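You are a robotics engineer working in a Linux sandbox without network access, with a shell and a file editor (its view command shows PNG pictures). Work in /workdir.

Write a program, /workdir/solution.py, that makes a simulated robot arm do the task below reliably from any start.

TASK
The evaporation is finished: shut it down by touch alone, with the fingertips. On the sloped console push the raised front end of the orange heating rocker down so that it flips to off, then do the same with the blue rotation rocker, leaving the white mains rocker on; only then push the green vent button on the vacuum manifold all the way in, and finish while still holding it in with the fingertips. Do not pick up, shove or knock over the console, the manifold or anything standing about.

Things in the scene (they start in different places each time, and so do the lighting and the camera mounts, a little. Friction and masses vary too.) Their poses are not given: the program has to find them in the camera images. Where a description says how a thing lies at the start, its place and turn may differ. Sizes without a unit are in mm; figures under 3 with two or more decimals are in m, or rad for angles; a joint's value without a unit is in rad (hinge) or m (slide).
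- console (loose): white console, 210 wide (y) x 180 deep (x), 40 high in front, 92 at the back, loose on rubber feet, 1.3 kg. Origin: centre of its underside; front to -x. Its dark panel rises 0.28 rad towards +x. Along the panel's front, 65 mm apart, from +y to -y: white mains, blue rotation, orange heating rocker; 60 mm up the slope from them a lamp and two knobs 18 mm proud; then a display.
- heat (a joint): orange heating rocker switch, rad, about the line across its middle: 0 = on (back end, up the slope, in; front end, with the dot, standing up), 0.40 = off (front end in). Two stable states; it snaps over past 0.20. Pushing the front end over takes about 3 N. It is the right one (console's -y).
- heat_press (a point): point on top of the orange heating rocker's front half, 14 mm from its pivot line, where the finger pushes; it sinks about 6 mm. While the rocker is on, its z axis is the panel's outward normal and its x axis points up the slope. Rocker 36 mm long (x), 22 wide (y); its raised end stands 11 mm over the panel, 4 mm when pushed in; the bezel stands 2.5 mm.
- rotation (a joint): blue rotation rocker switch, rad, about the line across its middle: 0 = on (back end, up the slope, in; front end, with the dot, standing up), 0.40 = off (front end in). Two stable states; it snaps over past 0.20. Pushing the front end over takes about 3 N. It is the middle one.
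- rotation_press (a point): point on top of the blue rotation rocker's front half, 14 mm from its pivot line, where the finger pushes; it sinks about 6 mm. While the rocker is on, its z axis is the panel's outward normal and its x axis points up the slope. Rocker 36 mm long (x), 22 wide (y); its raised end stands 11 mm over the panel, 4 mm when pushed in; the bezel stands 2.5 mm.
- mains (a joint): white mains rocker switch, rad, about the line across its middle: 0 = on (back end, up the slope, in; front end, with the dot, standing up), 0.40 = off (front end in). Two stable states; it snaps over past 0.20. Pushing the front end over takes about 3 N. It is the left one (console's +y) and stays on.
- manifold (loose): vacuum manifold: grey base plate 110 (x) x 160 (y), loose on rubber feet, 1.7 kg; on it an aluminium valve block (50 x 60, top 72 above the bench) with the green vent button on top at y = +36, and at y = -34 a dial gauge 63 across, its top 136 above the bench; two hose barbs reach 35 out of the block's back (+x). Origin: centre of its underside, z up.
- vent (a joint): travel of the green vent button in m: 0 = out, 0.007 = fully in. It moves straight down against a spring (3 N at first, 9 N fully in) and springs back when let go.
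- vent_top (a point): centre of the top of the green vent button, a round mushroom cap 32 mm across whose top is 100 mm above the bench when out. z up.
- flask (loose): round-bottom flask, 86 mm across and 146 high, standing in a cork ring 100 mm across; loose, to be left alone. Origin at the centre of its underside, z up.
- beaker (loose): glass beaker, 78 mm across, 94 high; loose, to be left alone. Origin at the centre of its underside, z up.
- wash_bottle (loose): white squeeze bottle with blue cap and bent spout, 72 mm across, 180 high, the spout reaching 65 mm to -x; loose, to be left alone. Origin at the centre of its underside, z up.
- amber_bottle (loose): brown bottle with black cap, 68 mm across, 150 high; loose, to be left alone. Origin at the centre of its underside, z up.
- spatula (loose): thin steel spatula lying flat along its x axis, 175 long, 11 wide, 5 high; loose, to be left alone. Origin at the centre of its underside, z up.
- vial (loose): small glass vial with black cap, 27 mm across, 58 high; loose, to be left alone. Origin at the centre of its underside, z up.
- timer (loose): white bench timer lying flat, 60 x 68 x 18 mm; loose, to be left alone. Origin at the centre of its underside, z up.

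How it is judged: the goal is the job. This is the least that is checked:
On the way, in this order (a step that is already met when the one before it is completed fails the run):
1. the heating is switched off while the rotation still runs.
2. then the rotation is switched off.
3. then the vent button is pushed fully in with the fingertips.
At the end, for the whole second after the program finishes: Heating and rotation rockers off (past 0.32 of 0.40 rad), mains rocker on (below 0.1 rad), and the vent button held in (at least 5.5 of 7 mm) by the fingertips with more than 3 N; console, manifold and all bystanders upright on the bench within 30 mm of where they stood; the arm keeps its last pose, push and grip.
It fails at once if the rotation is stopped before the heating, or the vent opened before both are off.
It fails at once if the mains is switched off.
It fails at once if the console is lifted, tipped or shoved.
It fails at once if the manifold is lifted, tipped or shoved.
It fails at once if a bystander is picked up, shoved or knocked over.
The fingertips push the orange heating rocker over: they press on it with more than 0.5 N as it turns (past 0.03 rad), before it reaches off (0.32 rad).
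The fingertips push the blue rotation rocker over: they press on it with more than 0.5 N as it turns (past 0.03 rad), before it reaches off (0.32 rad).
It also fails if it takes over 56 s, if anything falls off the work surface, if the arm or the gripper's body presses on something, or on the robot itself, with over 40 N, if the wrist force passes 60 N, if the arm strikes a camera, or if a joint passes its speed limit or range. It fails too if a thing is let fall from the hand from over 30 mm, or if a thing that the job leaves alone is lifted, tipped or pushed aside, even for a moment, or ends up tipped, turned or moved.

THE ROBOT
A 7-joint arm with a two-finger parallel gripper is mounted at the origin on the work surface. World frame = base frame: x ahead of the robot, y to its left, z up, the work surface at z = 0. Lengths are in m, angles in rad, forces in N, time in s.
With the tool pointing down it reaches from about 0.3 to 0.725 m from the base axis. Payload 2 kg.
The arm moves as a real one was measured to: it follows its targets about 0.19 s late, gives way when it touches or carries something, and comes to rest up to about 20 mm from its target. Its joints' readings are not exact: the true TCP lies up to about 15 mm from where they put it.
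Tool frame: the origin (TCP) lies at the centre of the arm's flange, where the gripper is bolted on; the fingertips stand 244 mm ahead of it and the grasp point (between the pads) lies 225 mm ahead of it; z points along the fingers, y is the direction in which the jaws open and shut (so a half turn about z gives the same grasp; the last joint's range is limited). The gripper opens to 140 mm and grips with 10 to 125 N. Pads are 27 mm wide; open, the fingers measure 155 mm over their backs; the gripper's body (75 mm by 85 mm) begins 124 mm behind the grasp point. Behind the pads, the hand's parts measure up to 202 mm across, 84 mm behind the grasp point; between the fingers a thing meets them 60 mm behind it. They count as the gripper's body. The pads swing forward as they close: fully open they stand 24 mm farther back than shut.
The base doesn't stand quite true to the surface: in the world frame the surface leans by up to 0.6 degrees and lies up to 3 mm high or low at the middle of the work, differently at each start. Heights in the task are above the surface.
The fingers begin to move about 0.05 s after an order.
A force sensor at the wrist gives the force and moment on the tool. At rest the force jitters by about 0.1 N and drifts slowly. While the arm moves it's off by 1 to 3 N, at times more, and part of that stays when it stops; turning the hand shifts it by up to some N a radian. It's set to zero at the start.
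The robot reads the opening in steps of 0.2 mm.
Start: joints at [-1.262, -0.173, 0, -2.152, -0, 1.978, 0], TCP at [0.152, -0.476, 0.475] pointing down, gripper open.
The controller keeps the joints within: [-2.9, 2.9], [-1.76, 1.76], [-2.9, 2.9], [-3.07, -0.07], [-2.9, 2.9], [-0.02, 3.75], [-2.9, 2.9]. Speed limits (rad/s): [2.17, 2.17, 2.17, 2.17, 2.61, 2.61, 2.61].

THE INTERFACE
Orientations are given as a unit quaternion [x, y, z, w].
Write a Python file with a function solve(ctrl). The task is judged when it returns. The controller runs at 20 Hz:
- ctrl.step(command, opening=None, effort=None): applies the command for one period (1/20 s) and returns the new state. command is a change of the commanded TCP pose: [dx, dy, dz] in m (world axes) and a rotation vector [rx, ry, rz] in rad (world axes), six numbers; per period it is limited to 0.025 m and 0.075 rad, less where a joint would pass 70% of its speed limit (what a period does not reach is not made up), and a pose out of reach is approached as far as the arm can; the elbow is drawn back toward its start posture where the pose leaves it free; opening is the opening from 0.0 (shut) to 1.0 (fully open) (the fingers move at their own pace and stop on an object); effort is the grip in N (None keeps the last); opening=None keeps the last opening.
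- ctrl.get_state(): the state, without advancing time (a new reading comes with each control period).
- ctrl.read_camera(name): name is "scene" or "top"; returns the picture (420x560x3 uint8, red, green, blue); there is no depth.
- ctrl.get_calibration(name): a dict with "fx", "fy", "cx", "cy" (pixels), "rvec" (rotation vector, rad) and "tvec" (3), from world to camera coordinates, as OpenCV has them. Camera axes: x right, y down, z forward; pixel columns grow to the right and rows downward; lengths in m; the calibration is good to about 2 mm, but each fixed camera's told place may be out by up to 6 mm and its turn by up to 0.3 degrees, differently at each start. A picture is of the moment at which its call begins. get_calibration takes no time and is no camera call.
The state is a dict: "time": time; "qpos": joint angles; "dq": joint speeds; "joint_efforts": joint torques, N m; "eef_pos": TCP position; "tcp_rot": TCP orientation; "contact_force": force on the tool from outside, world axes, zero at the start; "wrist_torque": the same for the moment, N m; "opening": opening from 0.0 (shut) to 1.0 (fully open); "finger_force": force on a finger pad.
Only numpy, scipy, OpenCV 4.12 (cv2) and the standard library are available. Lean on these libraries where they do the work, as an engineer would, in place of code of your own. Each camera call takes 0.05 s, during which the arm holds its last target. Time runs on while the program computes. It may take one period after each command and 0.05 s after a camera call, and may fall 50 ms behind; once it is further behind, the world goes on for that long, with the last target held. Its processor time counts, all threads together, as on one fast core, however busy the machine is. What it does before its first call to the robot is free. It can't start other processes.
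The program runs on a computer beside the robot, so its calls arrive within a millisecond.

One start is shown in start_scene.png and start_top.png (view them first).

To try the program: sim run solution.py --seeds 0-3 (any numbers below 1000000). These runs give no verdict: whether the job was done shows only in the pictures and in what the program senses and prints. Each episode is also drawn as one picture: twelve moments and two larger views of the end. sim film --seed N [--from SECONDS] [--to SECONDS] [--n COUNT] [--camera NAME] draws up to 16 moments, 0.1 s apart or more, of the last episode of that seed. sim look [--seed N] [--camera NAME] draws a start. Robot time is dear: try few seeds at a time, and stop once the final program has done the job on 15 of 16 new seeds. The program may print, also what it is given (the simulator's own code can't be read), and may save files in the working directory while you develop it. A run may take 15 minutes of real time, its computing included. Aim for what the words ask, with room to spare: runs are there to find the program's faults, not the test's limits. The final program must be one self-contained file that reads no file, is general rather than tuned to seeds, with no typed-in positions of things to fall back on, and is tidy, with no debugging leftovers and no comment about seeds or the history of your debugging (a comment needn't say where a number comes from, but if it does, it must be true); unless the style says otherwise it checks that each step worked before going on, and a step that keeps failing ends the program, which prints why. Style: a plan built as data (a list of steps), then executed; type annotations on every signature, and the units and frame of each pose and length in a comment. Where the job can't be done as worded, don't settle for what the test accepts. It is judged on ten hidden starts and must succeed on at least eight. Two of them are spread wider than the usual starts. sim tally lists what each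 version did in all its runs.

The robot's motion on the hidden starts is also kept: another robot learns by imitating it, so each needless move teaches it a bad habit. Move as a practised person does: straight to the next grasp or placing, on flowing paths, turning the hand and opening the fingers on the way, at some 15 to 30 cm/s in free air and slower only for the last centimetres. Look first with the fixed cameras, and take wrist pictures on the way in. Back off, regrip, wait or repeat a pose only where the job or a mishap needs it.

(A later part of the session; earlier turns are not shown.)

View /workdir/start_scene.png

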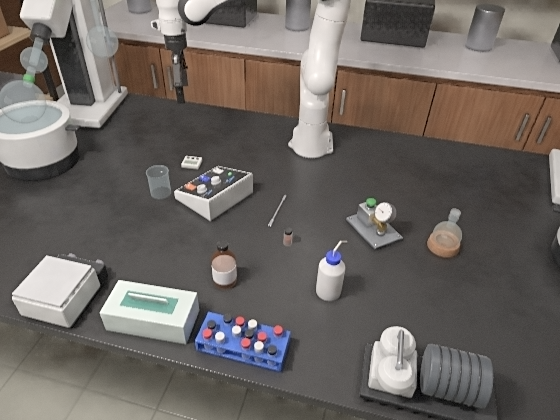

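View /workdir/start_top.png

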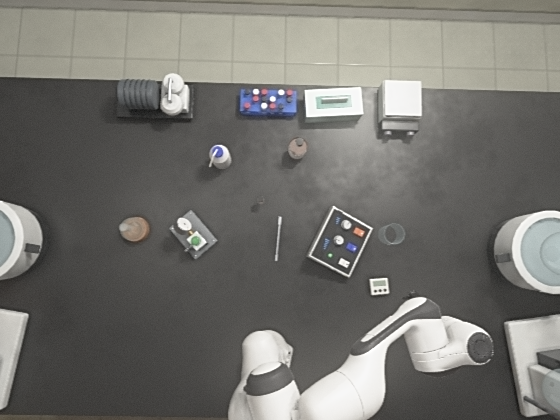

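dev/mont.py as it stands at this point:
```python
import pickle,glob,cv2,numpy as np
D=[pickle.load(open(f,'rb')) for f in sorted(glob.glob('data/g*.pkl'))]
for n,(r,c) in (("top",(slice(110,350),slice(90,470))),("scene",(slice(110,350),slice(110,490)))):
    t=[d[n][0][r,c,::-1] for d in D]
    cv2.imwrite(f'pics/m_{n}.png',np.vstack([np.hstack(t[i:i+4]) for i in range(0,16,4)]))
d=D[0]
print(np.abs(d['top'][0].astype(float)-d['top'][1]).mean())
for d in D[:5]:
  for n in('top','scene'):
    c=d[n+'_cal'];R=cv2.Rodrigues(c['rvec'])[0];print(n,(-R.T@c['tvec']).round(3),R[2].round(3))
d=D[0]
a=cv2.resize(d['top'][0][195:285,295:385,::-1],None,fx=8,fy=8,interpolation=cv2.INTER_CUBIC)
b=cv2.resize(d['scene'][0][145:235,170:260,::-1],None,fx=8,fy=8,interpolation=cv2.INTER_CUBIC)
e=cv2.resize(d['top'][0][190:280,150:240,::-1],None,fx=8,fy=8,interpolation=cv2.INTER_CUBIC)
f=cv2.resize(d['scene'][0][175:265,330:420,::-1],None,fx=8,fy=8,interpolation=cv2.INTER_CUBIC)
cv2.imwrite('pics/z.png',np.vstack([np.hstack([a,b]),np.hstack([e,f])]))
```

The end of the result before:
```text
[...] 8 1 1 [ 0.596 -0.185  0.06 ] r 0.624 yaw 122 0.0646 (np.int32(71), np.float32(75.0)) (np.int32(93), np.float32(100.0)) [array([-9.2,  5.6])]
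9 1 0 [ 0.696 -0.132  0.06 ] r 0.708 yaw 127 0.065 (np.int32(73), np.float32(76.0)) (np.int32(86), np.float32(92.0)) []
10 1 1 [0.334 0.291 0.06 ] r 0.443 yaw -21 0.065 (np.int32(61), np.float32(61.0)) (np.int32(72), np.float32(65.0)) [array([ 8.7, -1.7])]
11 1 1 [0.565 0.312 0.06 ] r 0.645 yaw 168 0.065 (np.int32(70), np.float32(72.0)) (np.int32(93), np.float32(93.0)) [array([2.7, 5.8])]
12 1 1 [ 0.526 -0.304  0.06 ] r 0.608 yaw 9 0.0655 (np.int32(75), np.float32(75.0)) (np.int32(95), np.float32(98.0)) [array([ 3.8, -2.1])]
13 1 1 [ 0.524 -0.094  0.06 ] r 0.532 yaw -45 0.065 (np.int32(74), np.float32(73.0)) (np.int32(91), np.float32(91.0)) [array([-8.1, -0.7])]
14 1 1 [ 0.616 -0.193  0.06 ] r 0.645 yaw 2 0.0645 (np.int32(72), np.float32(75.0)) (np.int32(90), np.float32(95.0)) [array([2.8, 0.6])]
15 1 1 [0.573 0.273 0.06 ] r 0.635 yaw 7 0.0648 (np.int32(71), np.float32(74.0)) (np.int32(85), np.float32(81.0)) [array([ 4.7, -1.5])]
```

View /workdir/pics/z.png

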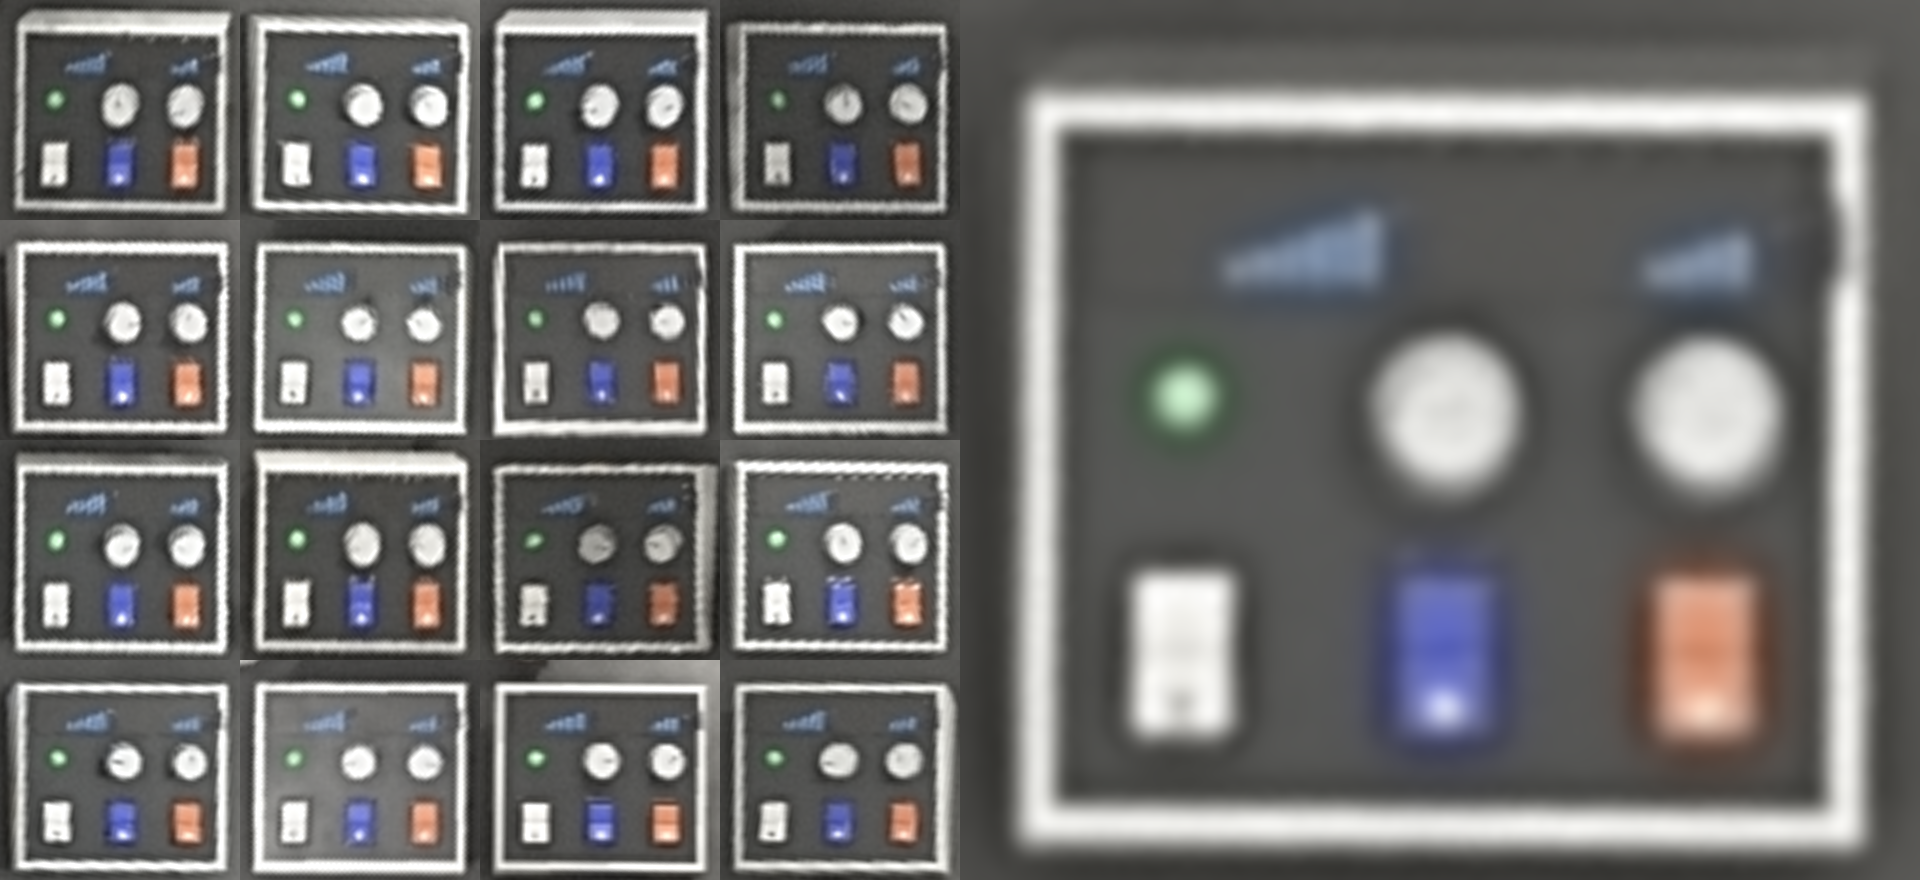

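```bash
cd /workdir; cat > dev/ex1.py <<'E'
import numpy as np, pickle, time, cv2
from scipy.spatial.transform import Rotation as Ro, Slerp
E
sed -n '/^class Cam/,/^if __name__/p' dev/p1.py | sed '$d' >> dev/ex1.py; cat >> dev/ex1.py <<'E'
def solve(ctrl):
    L=[];I=[]
    cal={n:ctrl.get_calibration(n) for n in("top","scene")}
    s=ctrl.get_state();P=s['eef_pos'].copy();R=Ro.from_quat(s['tcp_rot'])
    st=dict(P=P,R=R,s=s)
    def pics(tag):
        o={}
        for n in("scene","top"):
            s=ctrl.get_state();o[n]=ctrl.read_camera(n);I.append((tag,n,s,o[n]))
        return o
    def go(tip,R,op=0.):
        P=tip-R.apply([0,0,.244])
        st['s']=ctrl.step(np.r_[P-st['P'],(R*st['R'].inv()).as_rotvec()],op,40);st['P']=P;st['R']=R
        L.append(dict(st['s'],cmd=tip.copy(),cmdR=R.as_quat()))
        s=st['s'];return s['eef_pos']+Ro.from_quat(s['tcp_rot']).apply([0,0,.244])
    im=pics('start')
    po,pb,_,_=console(im['top'],Cam(cal['top']))[0]
    y=(pb-po)/np.linalg.norm(pb-po);x=np.cross(y,[0,0,1]);u=x*np.cos(.28)+np.array([0,0,np.sin(.28)])
    tilt=.34;z=x*np.sin(tilt)-np.array([0,0,np.cos(tilt)])
    Rg=min([Ro.from_matrix(np.c_[np.cross(k*y,z),k*y,z]) for k in(1,-1)],key=lambda r:(r*R.inv()).magnitude())
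    t0=P+R.apply([0,0,.244]);sl=Slerp([0,1],Ro.concatenate([R,Rg]))
    tgt=po-u*.012;h=tgt-z*.05
    from scipy.interpolate import BPoly
    B=BPoly(np.array([t0,t0*.5+h*.5+[0,0,.1],h-z*.12,h])[:,None,:],[0,1])
    N=55
    for i in range(1,N+1):
        a=i/N;a=a*a*(3-2*a);go(B(a),sl(min(1,a*1.1)))
        if i in(20,30,40,50):pics('move')
    for i in range(15):m=go(h,Rg)
    pics('hover');c=h.copy();print('rest err',(m-h).round(4))
    for i in range(25):c+=.12*(h-m);m=go(c,Rg)
    print('rest err',(m-h).round(4));pics('hover2')
    for tg in (tgt,):
        f0=np.mean([l['contact_force'] for l in L[-5:]],0)
        for i in range(100):
            c=c+z*.001;m=go(c,Rg)
            if i in(25,35,45):pics('down')
            if -(st['s']['contact_force']-f0)@z>9:break
        for i in range(6):go(c,Rg)
        pics('pressed');print('depth',(m-tg)@z)
        for i in range(20):c=c-z*.004;go(c,Rg)
        for i in range(10):go(c,Rg)
        pics('after')
    pickle.dump(dict(L=L,I=I,cal=cal,po=po,pb=pb,z=z,u=u,y=y,tgt=tgt),open(f'/workdir/data/e{time.time():.3f}.pkl','wb'))
E
sim run dev/ex1.py --seeds 0-0; ls data pics
```

```text
seed 0: ran (12.27 s, 0.12 s of it while the program computed)
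  peaks (forces smoothed over 0.04 s; joint_speed as a share of its limit): {'wrist_N': 9.42, 'joint_speed': 0.58}
  printed:
    rest err [-0.0637 -0.1086 -0.0002]
    rest err [ 0.0126  0.0059 -0.0076]
    depth -0.00965945134890708
seed 0 drawn, picture: /workdir/pics/film_17_0.png
1 run
data:
e1799215090.352.pkl
g1799214817.581.pkl
g1799214817.810.pkl
g1799214842.855.pkl
g1799214843.792.pkl
g1799214843.932.pkl
g1799214844.359.pkl
g1799214855.901.pkl
g1799214856.080.pkl
g1799214856.863.pkl
g1799214858.515.pkl
g1799214865.426.pkl
g1799214865.883.pkl
g1799214867.340.pkl
g1799214869.822.pkl
g1799214876.385.pkl
g1799214876.911.pkl

pics:
film_17_0.png
look_1.png
m_scene.png
m_top.png
z.png
```

View /workdir/pics/film_17_0.png

```bash
cd /workdir; cat > dev/v1.py <<'E'
import pickle,glob,cv2,numpy as np,sys
from scipy.spatial.transform import Rotation as Ro
np.set_printoptions(suppress=True,linewidth=200,precision=3)
d=pickle.load(open(sorted(glob.glob('data/e*.pkl'))[-1],'rb'))
for i,l in enumerate(d['L']):
    R=Ro.from_quat(l['tcp_rot']);m=l['eef_pos']+R.apply([0,0,.244])
    if i%3==0 or i>130: print(i,'%.2f'%l['time'],(l['cmd']*1e3).round(1),((m-l['cmd'])*1e3).round(1),(R*Ro.from_quat(l['cmdR']).inv()).as_rotvec(),l['contact_force'].round(2),l['qpos'].round(2) if i%9==0 else '')
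E
python3 dev/v1.py
```

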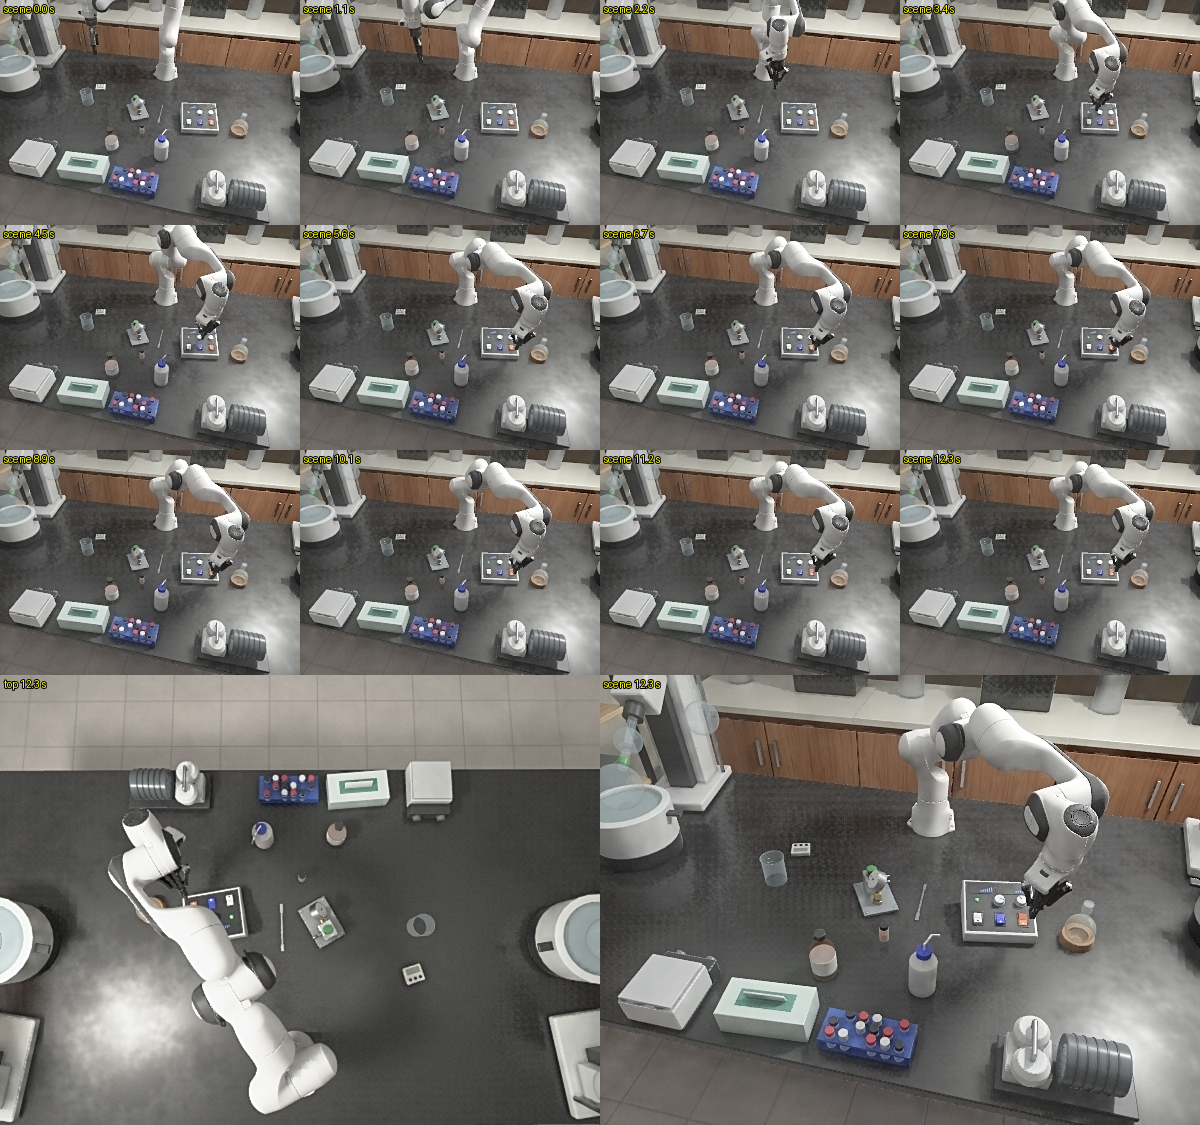

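```text
0 0.22 [ 152.3 -474.5  229.4] [-0.6 -1.2 -0.1] [-0.    -0.    -0.002] [-0.01 -0.01 -0.01] [-1.26 -0.17 -0.   -2.15 -0.    1.98  0.  ]
3 0.37 [ 160.6 -456.7  230.9] [ -8.7 -18.9  -1.8] [-0.003 -0.005 -0.023] [-0.57 -0.49 -0.06] 
6 0.52 [ 178.  -419.5  233.7] [-20.6 -49.9  -6.9] [-0.004 -0.013 -0.055] [-1.38 -1.6  -0.8 ] 
9 0.67 [ 203.4 -365.8  237.1] [-28.4 -78.7 -11.1] [-0.003 -0.018 -0.07 ] [-1.74 -1.61 -0.32] [-1.23 -0.22  0.03 -2.21  0.    1.97  0.  ]
12 0.82 [ 235.8 -298.2  239.9] [-31.  -97.5  -9.5] [ 0.001 -0.023 -0.083] [-2.64 -1.71  0.32] 
15 0.97 [ 273.7 -220.1  241.4] [ -32.3 -108.7   -4. ] [ 0.002 -0.029 -0.098] [-1.69 -1.45 -0.62] 
18 1.12 [ 315.4 -135.2  240.8] [ -40.3 -120.5    1. ] [-0.006 -0.033 -0.11 ] [-1.34  0.62  0.29] [-1.   -0.5   0.23 -2.4   0.09  1.83  0.11]
21 1.37 [358.6 -47.6 237.4] [ -44.3 -107.     3.7] [-0.025 -0.027 -0.073] [-0.69  3.33 -0.42] 
24 1.52 [401.2  38.4 230.8] [ -74.4 -156.2    6.6] [-0.028 -0.048 -0.126] [-2.45 -1.71  0.26] 
27 1.67 [440.9 119.  221.1] [ -92.2 -181.7   10.3] [-0.036 -0.062 -0.146] [-1.83 -1.68  0.14] [-0.69 -0.54  0.45 -2.41  0.2   1.77  0.23]
30 1.92 [475.6 190.4 208.5] [ -86.8 -145.1   13.2] [-0.029 -0.052 -0.073] [0.09 3.77 0.48] 
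33 2.07 [503.8 250.1 193.4] [-100.8 -169.3   22.3] [-0.025 -0.057 -0.123] [-3.22 -2.91 -0.17] 
36 2.22 [524.5 296.6 176.7] [-100.6 -176.2   31. ] [-0.033 -0.063 -0.133] [-3.74 -2.6   0.85] [-0.43 -0.13  0.65 -2.11  0.11  1.77  0.38]
39 2.37 [537.8 329.7 159.3] [ -90.6 -158.9   34.4] [-0.028 -0.068 -0.119] [-3.15 -0.26  0.43] 
42 2.62 [544.4 350.5 142.4] [ -74.  -122.5   19.7] [ 0.002 -0.046 -0.085] [-2.85 -1.05 -0.1 ] 
45 2.77 [546.1 361.6 127.1] [ -68.5 -120.4   21.6] [ 0.001 -0.036 -0.085] [-2.04 -0.93  0.15] [-0.16  0.36  0.65 -1.75 -0.1   1.75  0.42]
48 2.92 [544.7 365.8 114.8] [ -64.5 -110.    19.7] [ 0.009 -0.018 -0.04 ] [-1.87 -0.77  0.53] 
51 3.17 [542.7 366.6 106.7] [ -68.1 -105.2    9.5] [-0.002  0.008 -0.021] [-3.3  -1.46 -0.3 ] 
54 3.32 [541.7 366.5 103.8] [ -66.5 -107.4    9.2] [-0.008  0.008 -0.017] [-3.05 -2.07  0.72] [-0.02  0.46  0.54 -1.69 -0.12  1.75  0.39]
57 3.47 [541.7 366.5 103.8] [ -64.6 -109.8    5.9] [-0.015  0.004 -0.013] [-3.51 -1.47  0.79] 
60 3.62 [541.7 366.5 103.8] [ -64.4 -109.9    3.1] [-0.017  0.005 -0.011] [-3.38 -1.71  0.29] 
63 3.77 [541.7 366.5 103.8] [ -64.5 -109.3    1.2] [-0.017  0.007 -0.011] [-3.21 -1.73  0.44] [ 0.05  0.46  0.46 -1.69 -0.1   1.76  0.37]
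66 3.92 [541.7 366.5 103.8] [ -64.1 -108.8    0.2] [-0.017  0.008 -0.011] [-3.13 -1.68  0.33] 
69 4.07 [541.7 366.5 103.8] [ -63.7 -108.6   -0.2] [-0.016  0.009 -0.011] [-3.26 -1.47  0.98] 
72 4.32 [564.6 405.6 103.9] [ -84.7 -146.2    0.7] [-0.017  0.005 -0.01 ] [-4.24 -3.35 -0.56] [ 0.13  0.45  0.38 -1.68 -0.07  1.76  0.35]
75 4.47 [585.2 442.2 103. ] [ -89.7 -160.5    7.8] [-0.001 -0.019  0.007] [-3.56 -2.65  0.21] 
78 4.62 [599.7 468.2  99.6] [ -86.6 -148.1   16.4] [ 0.013 -0.025  0.019] [-3.3  -1.89  1.31] 
81 4.77 [608.2 480.6  95.4] [ -81.2 -127.1   17.2] [ 0.018 -0.02   0.023] [-3.58 -1.48  1.28] [ 0.32  0.7   0.31 -1.24 -0.07  1.63  0.39]
84 4.92 [612.1 482.7  93.3] [ -74.2 -111.9    9.6] [ 0.015 -0.012  0.024] [-2.51 -0.67  0.71] 
87 5.07 [612.4 480.4  94.8] [ -65.9 -105.4    0.1] [ 0.009 -0.009  0.02 ] [-2.69 -1.7  -0.21] 
90 5.22 [609.9 477.5  98.4] [ -57.7 -104.7   -5.2] [ 0.003 -0.012  0.013] [-2.75 -2.15  0.54] [ 0.4   0.89  0.25 -0.96 -0.07  1.52  0.4 ]
93 5.37 [605.8 475.4 101.9] [ -51.6 -103.2   -6.4] [ 0.006 -0.014  0.007] [-2.79 -1.61  0.58] 
96 5.62 [603.6 474.6 101. ] [ -49.2 -100.4   -0.8] [ 0.011 -0.017  0.002] [-3.33 -1.58  0.92] 
99 5.77 [602.7 474.5  98.2] [ -49.6 -100.2    3. ] [ 0.009 -0.016  0.001] [-2.89 -1.82  0.72] [ 0.42  0.87  0.22 -0.96 -0.04  1.52  0.4 ]
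102 5.92 [601.7 474.3  95.4] [ -51.6 -101.4    3.8] [ 0.004 -0.01  -0.   ] [-2.67 -2.04  0.82] 
105 6.07 [600.7 474.1  92.6] [ -53.9 -102.9    4. ] [-0.002 -0.003 -0.002] [-2.91 -1.29  0.83] 
108 6.22 [599.7 473.9  89.7] [ -55.4 -103.8    4.5] [-0.006  0.002 -0.004] [-2.85 -2.15  0.74] [ 0.43  0.86  0.19 -0.99 -0.02  1.52  0.4 ]
111 6.37 [598.7 473.7  86.9] [ -55.7 -103.8    4.8] [-0.007  0.002 -0.006] [-2.92 -1.73  0.71] 
114 6.52 [597.7 473.5  84.1] [ -55.7 -103.8    4.9] [-0.009  0.002 -0.008] [-3.26 -1.9   0.75] 
117 6.67 [596.8 473.3  81.2] [ -55.7 -103.8    4.8] [-0.01   0.002 -0.01 ] [-2.84 -1.61  0.76] [ 0.44  0.85  0.16 -1.03 -0.    1.55  0.4 ]
120 6.82 [595.8 473.2  78.4] [ -55.7 -103.8    4.8] [-0.011  0.002 -0.012] [-3.15 -1.59  0.55] 
123 7.07 [594.8 473.   75.6] [ -56.2 -104.1    3.9] [-0.012  0.002 -0.012] [-3.28 -1.66  0.8 ] 
126 7.22 [593.8 472.8  72.8] [ -55.8 -104.1    4.9] [-0.012  0.002 -0.013] [-3.13 -1.32  0.79] [ 0.45  0.84  0.14 -1.07  0.01  1.58  0.4 ]
129 7.37 [592.8 472.6  69.9] [ -55.7 -104.1    5.1] [-0.012  0.002 -0.013] [-2.93 -1.63  0.72] 
131 7.57 [592.2 472.5  68. ] [ -56.4 -104.2    3. ] [-0.013  0.002 -0.012] [-2.74 -1.5   0.54] 
132 7.62 [591.8 472.4  67.1] [ -56.2 -104.2    3.4] [-0.013  0.002 -0.012] [-2.3  -1.33  2.04] 
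133 7.67 [591.5 472.4  66.2] [ -55.9 -104.1    4.4] [-0.013  0.002 -0.012] [-2.38 -1.35  1.6 ] 
134 7.72 [591.2 472.3  65.2] [ -55.5 -104.1    5.4] [-0.012  0.001 -0.012] [-2.2  -1.31  1.56] 
135 7.77 [590.9 472.2  64.3] [ -55.2 -104.     6.3] [-0.012  0.    -0.013] [-2.18 -1.36  2.05] [ 0.46  0.83  0.13 -1.1   0.02  1.61  0.39]
136 7.82 [590.5 472.2  63.3] [ -55. -104.    7.] [-0.011 -0.    -0.013] [-2.02 -1.2   2.92] 
137 7.87 [590.2 472.1  62.4] [ -54.6 -103.9    7.9] [-0.011 -0.001 -0.013] [-1.95 -1.4   3.08] 
138 7.92 [589.9 472.1  61.4] [ -54.3 -103.9    8.7] [-0.011 -0.002 -0.013] [-1.94 -0.98  3.28] 
139 7.97 [589.6 472.   60.5] [ -54.  -103.8    9.3] [-0.01  -0.003 -0.013] [-1.97 -1.48  3.2 ] 
140 8.02 [589.2 471.9  59.6] [ -53.7 -103.7    9.8] [-0.01  -0.003 -0.013] [-1.86 -1.59  3.36] 
141 8.17 [588.9 471.9  58.6] [ -53.5 -103.7    7.9] [-0.009 -0.005 -0.013] [-2.24 -1.31  1.89] 
142 8.22 [588.6 471.8  57.7] [ -53.5 -103.7    7.6] [-0.01  -0.005 -0.013] [-2.56 -1.31  1.42] 
143 8.27 [588.2 471.7  56.7] [ -54.  -103.9    7.2] [-0.011 -0.004 -0.013] [-2.79 -1.59  2.69] 
144 8.32 [587.9 471.7  55.8] [ -53.6 -103.7    8.1] [-0.01  -0.004 -0.013] [-2.71 -1.74  3.38] [ 0.47  0.82  0.12 -1.14  0.03  1.64  0.39]
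145 8.37 [587.6 471.6  54.8] [ -53.4 -103.8    9.1] [-0.01  -0.005 -0.013] [-2.04 -1.78  3.11] 
146 8.42 [587.3 471.6  53.9] [ -53.  -103.7    9.9] [-0.01  -0.005 -0.013] [-1.98 -1.58  5.12] 
147 8.47 [586.9 471.5  53. ] [ -52.7 -103.6   10.8] [-0.009 -0.006 -0.013] [-2.03 -1.67  5.01] 
148 8.52 [586.6 471.4  52. ] [ -52.4 -103.6   11.7] [-0.009 -0.007 -0.013] [-1.81 -1.64  5.54] 
149 8.57 [586.3 471.4  51.1] [ -52.1 -103.5   12.7] [-0.008 -0.007 -0.013] [-1.5  -1.55  6.07] 
150 8.62 [585.9 471.3  50.1] [ -51.8 -103.5   13.6] [-0.008 -0.008 -0.013] [-1.59 -1.91  6.46] 
151 8.67 [585.6 471.3  49.2] [ -51.5 -103.4   14.5] [-0.008 -0.009 -0.013] [-1.43 -1.8   6.89] 
152 8.72 [585.3 471.2  48.2] [ -51.1 -103.3   15.4] [-0.007 -0.01  -0.014] [-1.22 -1.7   7.53] 
153 8.77 [585.  471.1  47.3] [ -50.8 -103.3   16.3] [-0.007 -0.01  -0.014] [-1.03 -1.62  7.73] [ 0.48  0.81  0.11 -1.16  0.04  1.65  0.38]
154 8.82 [584.6 471.1  46.4] [ -50.5 -103.2   17.3] [-0.007 -0.011 -0.014] [-1.18 -1.5   8.13] 
155 8.87 [584.3 471.   45.4] [ -50.2 -103.2   18.2] [-0.006 -0.012 -0.014] [-0.96 -1.53  8.63] 
156 8.92 [584.  470.9  44.5] [ -49.9 -103.1   19.1] [-0.006 -0.013 -0.014] [-0.86 -1.62  9.31] 
157 8.97 [584.  470.9  44.5] [ -49.9 -103.1   19.1] [-0.005 -0.014 -0.014] [-0.84 -1.74  9.83] 
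158 9.02 [584.  470.9  44.5] [ -49.9 -103.1   19.1] [-0.005 -0.014 -0.014] [-0.66 -1.61 10.05] 
159 9.07 [584.  470.9  44.5] [ -49.9 -103.1   19.1] [-0.004 -0.015 -0.014] [-0.71 -1.75  9.77] 
160 9.12 [584.  470.9  44.5] [ -49.9 -103.1   19.1] [-0.004 -0.016 -0.014] [-0.71 -1.76  9.72] 
161 9.17 [584.  470.9  44.5] [ -49.9 -103.1   19.1] [-0.004 -0.016 -0.014] [-0.62 -1.59  9.85] 
162 9.22 [584.  470.9  44.5] [ -49.9 -103.1   19.1] [-0.004 -0.016 -0.014] [-0.65 -1.74  9.96] [ 0.48  0.79  0.1  -1.18  0.05  1.67  0.38]
163 9.37 [585.3 471.2  48.2] [ -51.2 -103.4   15.4] [-0.004 -0.017 -0.014] [-0.41 -1.61  9.86] 
164 9.42 [586.6 471.4  52. ] [ -52.5 -103.6   11.6] [-0.004 -0.017 -0.014] [-0.66 -1.49  9.26] 
165 9.47 [587.9 471.7  55.8] [ -53.8 -103.8    8. ] [-0.004 -0.017 -0.015] [-1.03 -1.56  7.71] 
166 9.52 [589.2 471.9  59.6] [ -55.1 -104.1    4.3] [-0.003 -0.017 -0.015] [-1.41 -1.49  6.17] 
167 9.57 [590.5 472.2  63.3] [ -56.3 -104.3    0.6] [-0.003 -0.017 -0.015] [-1.7  -1.36  4.91] 
168 9.62 [591.8 472.4  67.1] [ -57.6 -104.5   -3.1] [-0.003 -0.017 -0.015] [-2.18 -1.44  3.33] 
169 9.67 [593.2 472.7  70.9] [ -58.7 -104.7   -6.7] [-0.003 -0.017 -0.015] [-3.57 -2.02  1.77] 
170 9.72 [594.5 472.9  74.6] [ -60.  -105.1  -10.2] [-0.003 -0.017 -0.015] [-3.42 -1.99  0.18] 
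171 9.77 [595.8 473.2  78.4] [ -61.3 -105.7  -13. ] [-0.004 -0.017 -0.015] [-3.63 -1.81  0.14] [ 0.48  0.79  0.09 -1.18  0.05  1.66  0.38]
172 9.82 [597.1 473.4  82.2] [ -62.4 -106.5  -14.9] [-0.005 -0.016 -0.015] [-3.02 -1.75 -0.2 ] 
173 9.87 [598.4 473.7  86. ] [ -63.2 -107.1  -15.6] [-0.006 -0.016 -0.015] [-3.46 -1.77 -0.26] 
174 9.92 [599.7 473.9  89.7] [ -63.7 -107.6  -15.6] [-0.007 -0.016 -0.015] [-3.24 -1.57  0.17] 
175 9.97 [601.  474.1  93.5] [ -64.  -108.   -14.9] [-0.007 -0.016 -0.015] [-3.99 -1.83 -0.27] 
176 10.02 [602.3 474.4  97.3] [ -64.2 -108.4  -13.8] [-0.007 -0.016 -0.015] [-3.68 -1.32 -0.22] 
177 10.07 [603.6 474.6 101. ] [ -64.5 -108.8  -12.6] [-0.007 -0.017 -0.015] [-2.83 -1.35  0.12] 
178 10.12 [605.  474.9 104.8] [ -64.8 -109.1  -11.2] [-0.007 -0.017 -0.015] [-2.4  -1.63  0.08] 
179 10.17 [606.3 475.1 108.6] [ -65.1 -109.5  -10. ] [-0.007 -0.017 -0.015] [-3.32 -1.21  0.32] 
180 10.22 [607.6 475.4 112.4] [ -65.5 -109.7   -8.9] [-0.007 -0.017 -0.015] [-3.65 -1.8   0.46] [ 0.49  0.79  0.09 -1.07  0.05  1.56  0.38]
181 10.27 [608.9 475.6 116.1] [ -65.7 -110.    -8.2] [-0.007 -0.017 -0.015] [-3.51 -1.99  0.31] 
182 10.32 [610.2 475.9 119.9] [ -65.9 -110.1   -7.7] [-0.007 -0.017 -0.014] [-3.25 -2.17  0.65] 
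183 10.37 [610.2 475.9 119.9] [ -64.8 -110.    -3.8] [-0.007 -0.016 -0.014] [-3.33 -2.08  0.49] 
184 10.42 [610.2 475.9 119.9] [ -63.7 -109.9   -0.1] [-0.007 -0.016 -0.014] [-3.19 -1.56  1.24] 
185 10.47 [610.2 475.9 119.9] [ -62.4 -109.5    2.9] [-0.006 -0.016 -0.014] [-2.48 -1.19  1.22] 
186 10.52 [610.2 475.9 119.9] [ -61.2 -109.1    4.8] [-0.005 -0.017 -0.014] [-3.01 -1.61  1.16] 
187 10.57 [610.2 475.9 119.9] [ -60.3 -108.6    5.8] [-0.005 -0.017 -0.014] [-3.09 -1.94  1.15] 
188 10.62 [610.2 475.9 119.9] [ -59.7 -108.3    5.9] [-0.004 -0.017 -0.014] [-3.01 -1.81  1.12] 
189 10.67 [610.2 475.9 119.9] [ -59.3 -108.     5.5] [-0.004 -0.017 -0.014] [-2.72 -1.89  1.12] [ 0.49  0.84  0.08 -0.94  0.05  1.47  0.38]
190 10.72 [610.2 475.9 119.9] [ -59.1 -107.7    4.9] [-0.004 -0.017 -0.013] [-3.02 -1.86  1.25] 
191 10.77 [610.2 475.9 119.9] [ -59.  -107.5    4.2] [-0.005 -0.016 -0.013] [-3.37 -1.7   0.91] 
192 10.82 [610.2 475.9 119.9] [ -58.9 -107.3    3.5] [-0.005 -0.016 -0.013] [-3.26 -1.86  0.7 ]
```

```bash
cd /workdir; cat > dev/v2.py <<'E'
import pickle,glob,cv2,numpy as np,sys
sys.path.insert(0,'dev')
from ex1 import Cam
from scipy.spatial.transform import Rotation as Ro
d=pickle.load(open(sorted(glob.glob('data/e*.pkl'))[-1],'rb'))
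T=[]
for tag,n,s,im in d['I']:
    cam=Cam(d['cal'][n]);R=Ro.from_quat(s['tcp_rot']);m=s['eef_pos']+R.apply([0,0,.244])
    c=cam.proj(m-R.apply([0,0,.04]));k=5;h=38
    M=np.array([[k,0,k*(h-c[0])],[0,k,k*(h-c[1])]])
    t=cv2.warpAffine(im[...,::-1].copy(),M,(2*h*k,2*h*k),flags=cv2.INTER_CUBIC)
    t=(255*(t/255.)**.7).astype(np.uint8)
    for a in(1,-1):
      for b in(1,-1):
        p=M@np.r_[cam.proj(m+R.apply([a*.0135,b*.0075,0])),1];cv2.circle(t,tuple(p.round().astype(int).tolist()),1,(0,255,255),-1)
    cv2.putText(t,tag+' '+n,(5,15),0,.5,(0,255,0));T.append(t)
T=[T[i] for i in(0,2,4,6,10,12,18,20,22,1,11,13,19,21,23)]
cv2.imwrite('pics/z.png',np.vstack([np.hstack(T[i:i+5]) for i in range(0,15,5)]))
E
python3 dev/v2.py
```

View /workdir/pics/z.png

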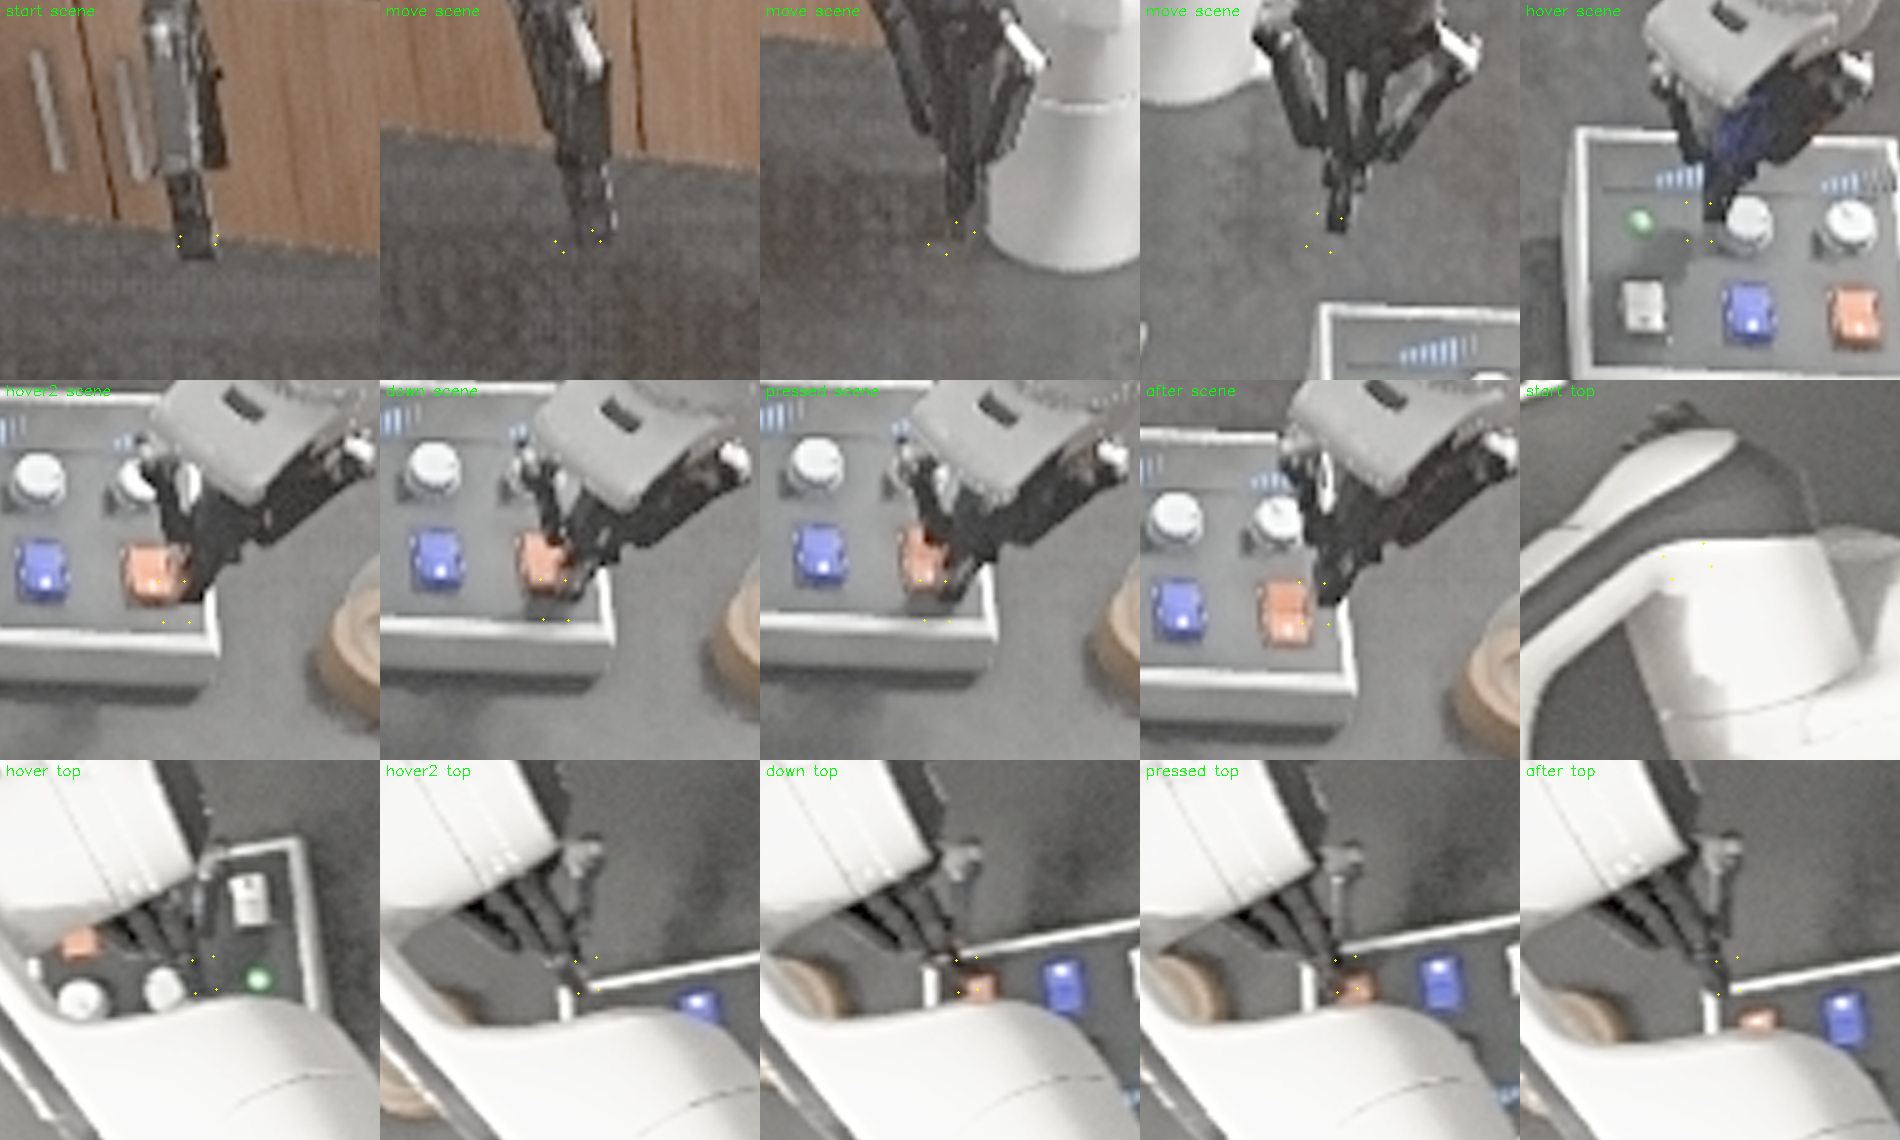

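```bash
cd /workdir; cat > dev/ex2.py <<'E'
import numpy as np, pickle, time, cv2
from scipy.spatial.transform import Rotation as Ro, Slerp
def solve(ctrl):
    L=[];I=[]
    cal={n:ctrl.get_calibration(n) for n in("top","scene")}
    s=ctrl.get_state();st=dict(P=s['eef_pos'].copy(),R=Ro.from_quat(s['tcp_rot']))
    def pics(tag):
        for n in("scene","top","top","top"):
            s=ctrl.get_state();I.append((tag,n,s,ctrl.read_camera(n)))
    def go(P,R):
        s=ctrl.step(np.r_[P-st['P'],(R*st['R'].inv()).as_rotvec()],0.,25);st['P']=P;st['R']=R
        L.append(dict(s,cmd=P.copy(),cmdR=R.as_quat()))
    def move(P,R,N,w=10):
        P0=st['P'];sl=Slerp([0,1],Ro.concatenate([st['R'],R]))
        for i in range(1,N+1):
            a=i/N;a=a*a*(3-2*a);go(P0+(np.array(P)-P0)*a,sl(a))
        for i in range(w):go(np.array(P),R)
    pics('start')
    D=Ro.from_quat([1,0,0,0])
    move([.45,-.05,.6],D,65,4)
    H=Ro.from_rotvec([0,-1.45,0])*D
    move([.38,0,.92],H,50);pics('face')
    move([.38,0,.92],H*Ro.from_rotvec([0,0,1.57]),40);pics('side')
    pickle.dump(dict(L=L,I=I,cal=cal),open(f'/workdir/data/hand.pkl','wb'))
E
sim run dev/ex2.py --seeds 7-7
cat > dev/v3.py <<'E'
import pickle,glob,cv2,numpy as np,sys
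sys.path.insert(0,'dev')
from ex1 import Cam
from scipy.spatial.transform import Rotation as Ro
d=pickle.load(open('data/hand.pkl','rb'));cam=Cam(d['cal']['top']);T=[]
for tag,ax in(('face',1),('side',0)):
    f=[x for x in d['I'] if x[0]==tag and x[1]=='top'];s=f[1][2];im=np.mean([x[3] for x in f],0).astype(np.float32)
    R=Ro.from_quat(s['tcp_rot']);print(R.inv().apply(cam.o-s['eef_pos']))
    Z,Y=np.meshgrid(np.arange(-10,270,.25),np.arange(-90,90,.25),indexing='ij')
    Q=np.zeros(Z.shape+(3,));Q[...,2]=Z;Q[...,ax]=Y
    uv=cam.proj(s['eef_pos']+Q@R.as_matrix().T*1e-3).astype(np.float32)
    t=cv2.remap(im,uv[...,0],uv[...,1],cv2.INTER_CUBIC)[...,::-1].clip(0,255);t=(255*(t/160).clip(0,1)**.8).astype(np.uint8).copy()
    for z in range(0,270,20):
        cv2.putText(t,str(z),(0,(z+10)*4),0,.4,(0,255,0))
        for y in range(-80,90,20):cv2.circle(t,((y+90)*4,(z+10)*4),1,(0,255,255),-1)
    T.append(t)
cv2.imwrite('pics/z.png',np.hstack(T))
E
python3 dev/v3.py
```

View /workdir/pics/z.png

```text
seed 7: ran (10.85 s)
  peaks (forces smoothed over 0.04 s; joint_speed as a share of its limit): {'wrist_N': 0.71, 'joint_speed': 0.4}
seed 7 drawn, picture: /workdir/pics/film_18_7.png
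1 run
[ 0.6299871   0.03253147 -0.15993842]
[ 0.03985765 -0.63033296 -0.15616769]
```

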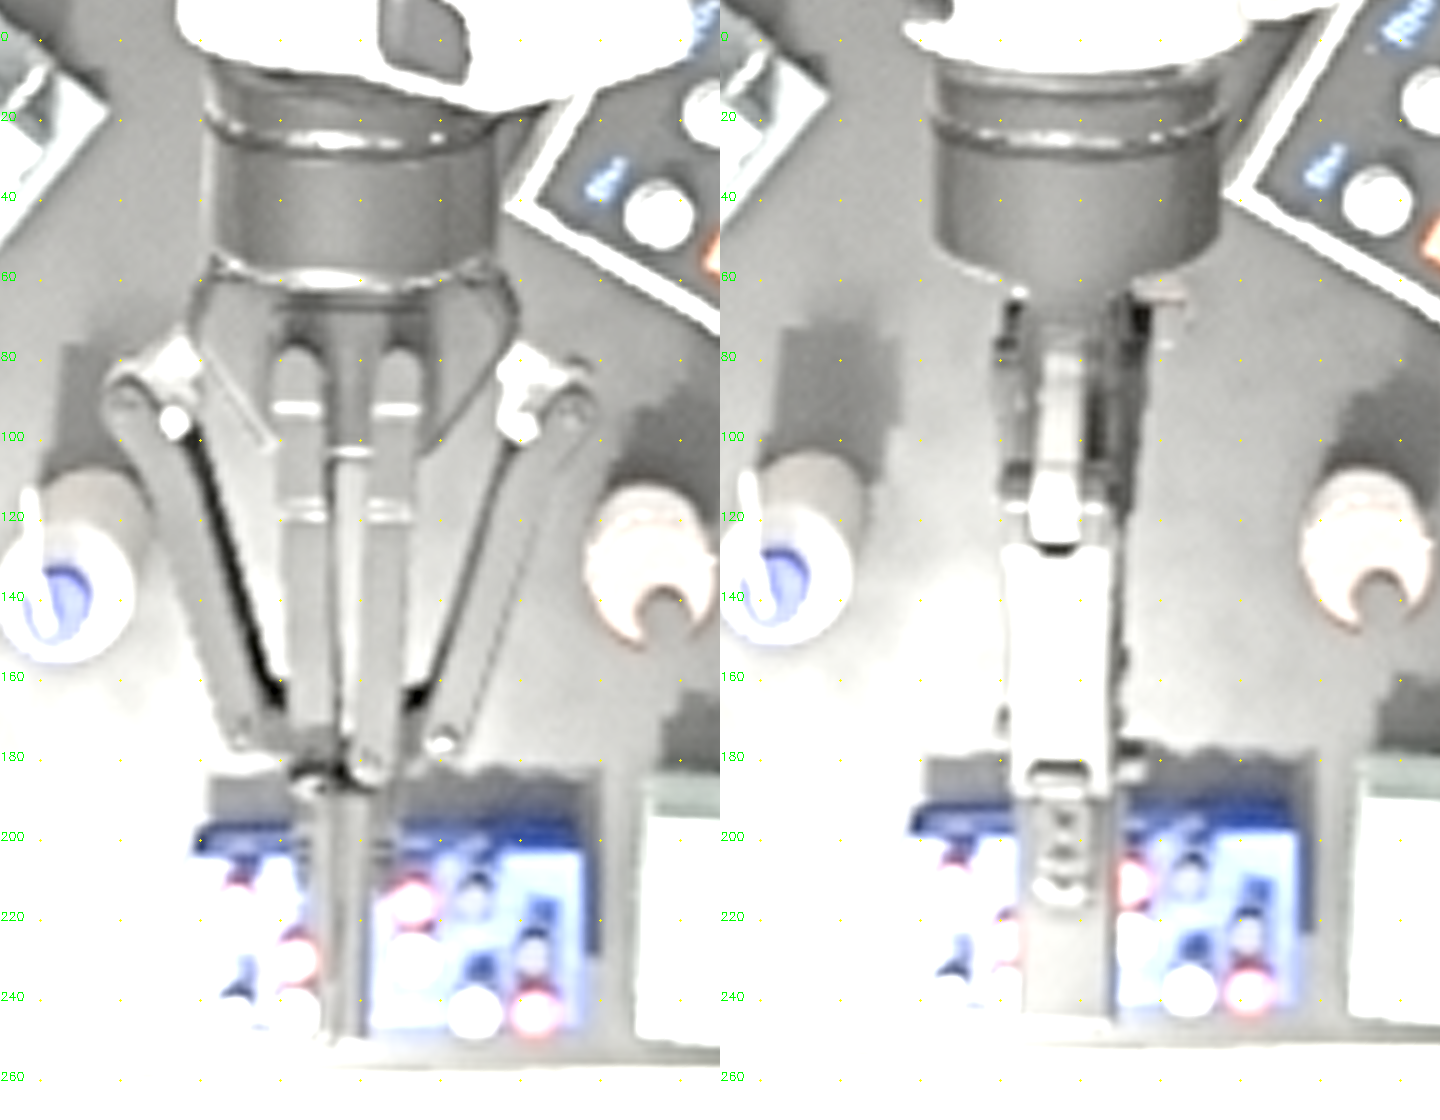

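```bash
cd /workdir; cat > dev/dyn.py <<'E'
import pickle,numpy as np
from scipy.spatial.transform import Rotation as Ro
np.set_printoptions(suppress=True,linewidth=200,precision=1)
L=pickle.load(open('data/hand.pkl','rb'))['L'][:129]
c=np.array([l['cmd']+Ro.from_quat(l['cmdR']).apply([0,0,.244]) for l in L]);m=np.array([l['eef_pos']+Ro.from_quat(l['tcp_rot']).apply([0,0,.244]) for l in L])
def f(a,b):
    x=c[0].copy();y=x.copy();o=[]
    for p in c: x=x+a*(p-x);y=y+b*(x-y);o.append(y)
    return np.array(o)
r=sorted((np.abs(f(a,b)-m)[:69].mean(),a,b) for a in np.arange(.15,1,.02) for b in np.arange(.15,1.01,.02) if b>=a)
print(r[:4]);e=(m-f(*r[0][1:]))*1e3
for i in range(0,129,3):print(i,(np.gradient(c,axis=0)[i]*2e4),e[i],L[i]['contact_force'])
E
python3 dev/dyn.py
```

```text
[(np.float64(0.00436765284311304), np.float64(0.3299999999999999), np.float64(0.3299999999999999)), (np.float64(0.004373964532678671), np.float64(0.30999999999999994), np.float64(0.34999999999999987)), (np.float64(0.004383820514990703), np.float64(0.2899999999999999), np.float64(0.3899999999999999)), (np.float64(0.004391562558918454), np.float64(0.30999999999999994), np.float64(0.3699999999999999))]
0 [12.4 17.7  5.3] [-0.2 -0.3 -0.1] [-0. -0.  0.]
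3 [31.7 45.3 13.5] [-0.9 -1.3 -0.4] [ 0.1 -0.2 -0.4]
6 [52.8 75.5 22.5] [-2.4 -4.7 -1.6] [-0.5 -0.2 -0.1]
9 [ 71.5 102.2  30.4] [-1.7 -9.2 -4.3] [-0.9 -0.4 -0.2]
12 [ 87.9 125.7  37.4] [  0.7 -12.7  -6.1] [-0.6 -0.5 -0.3]
15 [102.  145.8  43.4] [  2.1 -13.5  -5.8] [-0.3 -0.7 -0.1]
18 [113.7 162.5  48.4] [  3.3 -12.8  -4.3] [ 0.2  0.4 -0.7]
21 [123.1 175.9  52.4] [  4.8 -11.5  -3.1] [-0.4 -0.3  0.1]
24 [130.2 185.9  55.4] [  6.1 -10.   -2.3] [ 0.6 -0.2  0.1]
27 [134.9 192.6  57.4] [ 7.4 -8.4 -1.8] [-1.  -1.2 -0.2]
30 [137.3 196.   58.4] [ 8.3 -6.8 -1.4] [ 0.  -0.9  0.8]
33 [137.3 196.   58.4] [ 9.  -5.3 -1.1] [ 0.4  0.4 -0.5]
36 [135.  192.7  57.4] [ 8.7 -3.6 -2.4] [0.4 0.2 0.2]
39 [130.4 186.   55.4] [ 7.1 -1.6 -5.3] [-1.1  0.  -0.9]
42 [123.3 175.9  52.4] [ 6.  -0.5 -6.5] [-0.8  0.8 -0.3]
45 [114.  162.6  48.4] [ 4.5  0.1 -5.6] [ 0.4  0.6 -0.2]
48 [102.3 145.8  43.4] [ 2.4  0.8 -3.9] [-0.8  0.4  0.3]
51 [ 88.2 125.7  37.4] [ 1.4  1.  -3.2] [-1.   0.5 -0. ]
54 [ 71.7 102.3  30.4] [ 1.5  1.5 -3.5] [-0.6  0.2  0.3]
57 [52.9 75.5 22.5] [ 2.1  2.4 -4.1] [-0.7  0.3 -0.9]
60 [31.8 45.4 13.5] [ 2.8  3.7 -4.3] [-0.9  0.  -0.4]
63 [ 8.3 11.9  3.5] [ 3.6  5.5 -4.5] [-1.1  0.4  0.5]
66 [0. 0. 0.] [ 4.4  7.4 -4.8] [-1.   1.1  0.1]
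69 [13.3  2.3 15. ] [ 4.   6.5 -5.2] [-1.4  0.4 -0.3]
72 [50.   8.8 58.2] [ 2.2  4.6 -6.4] [-1.3  0.1 -0.6]
75 [ 81.6  14.4 100.4] [-0.8  4.1 -8.2] [-0.8  0.4 -0.6]
78 [107.3  19.2 143.3] [-2.   3.2 -9.7] [-1.8 -0.4 -0.6]
81 [126.1  23.1 187.1] [  0.1   0.2 -10.2] [-1.3  0.3 -0.4]
84 [136.8  26.1 230.5] [ 1.6 -2.8 -9.5] [-0.3  1.  -1.2]
87 [138.7  28.3 271.3] [ 2.7 -3.2 -7.9] [-1.4  0.5 -0.6]
90 [131.7  29.6 306.4] [ 3.4 -3.1 -6.3] [-1.3  0.8 -0.8]
93 [116.8  30.  332.5] [ 4.  -3.1 -4.9] [-2.  -0.2 -0.7]
96 [ 95.9  29.6 346.8] [ 4.3 -3.1 -3.6] [-1.6  0.9 -1. ]
99 [ 71.7  28.3 346.9] [ 4.2 -3.  -2.5] [-1.4 -0.  -0.6]
102 [ 47.4  26.1 331.5] [ 3.8 -2.7 -1.6] [-1.4 -0.7 -1.3]
105 [ 25.9  23.1 300.2] [ 2.9 -2.4 -1. ] [-1.6  0.6 -0.2]
108 [  9.7  19.2 253.5] [ 0.1 -2.  -0.8] [-1.6 -0.1 -1. ]
111 [  0.   14.4 192.5] [-3.5 -1.3 -0.7] [-2.5  0.3 -0.7]
114 [ -3.1   8.8 118.1] [-5.4 -0.5 -1.2] [-2.8  0.  -1. ]
117 [-1.2  2.3 31.4] [-5.5 -0.  -2.1] [-2.  -0.2 -0.1]
120 [0. 0. 0.] [-4.6  0.3 -3.5] [-1.8  0.7 -0.2]
123 [0. 0. 0.] [-3.6  0.5 -6.8] [-1.6  0.5 -0.5]
126 [0. 0. 0.] [-3.   0.6 -9.2] [-1.5  0.4 -0.4]
```

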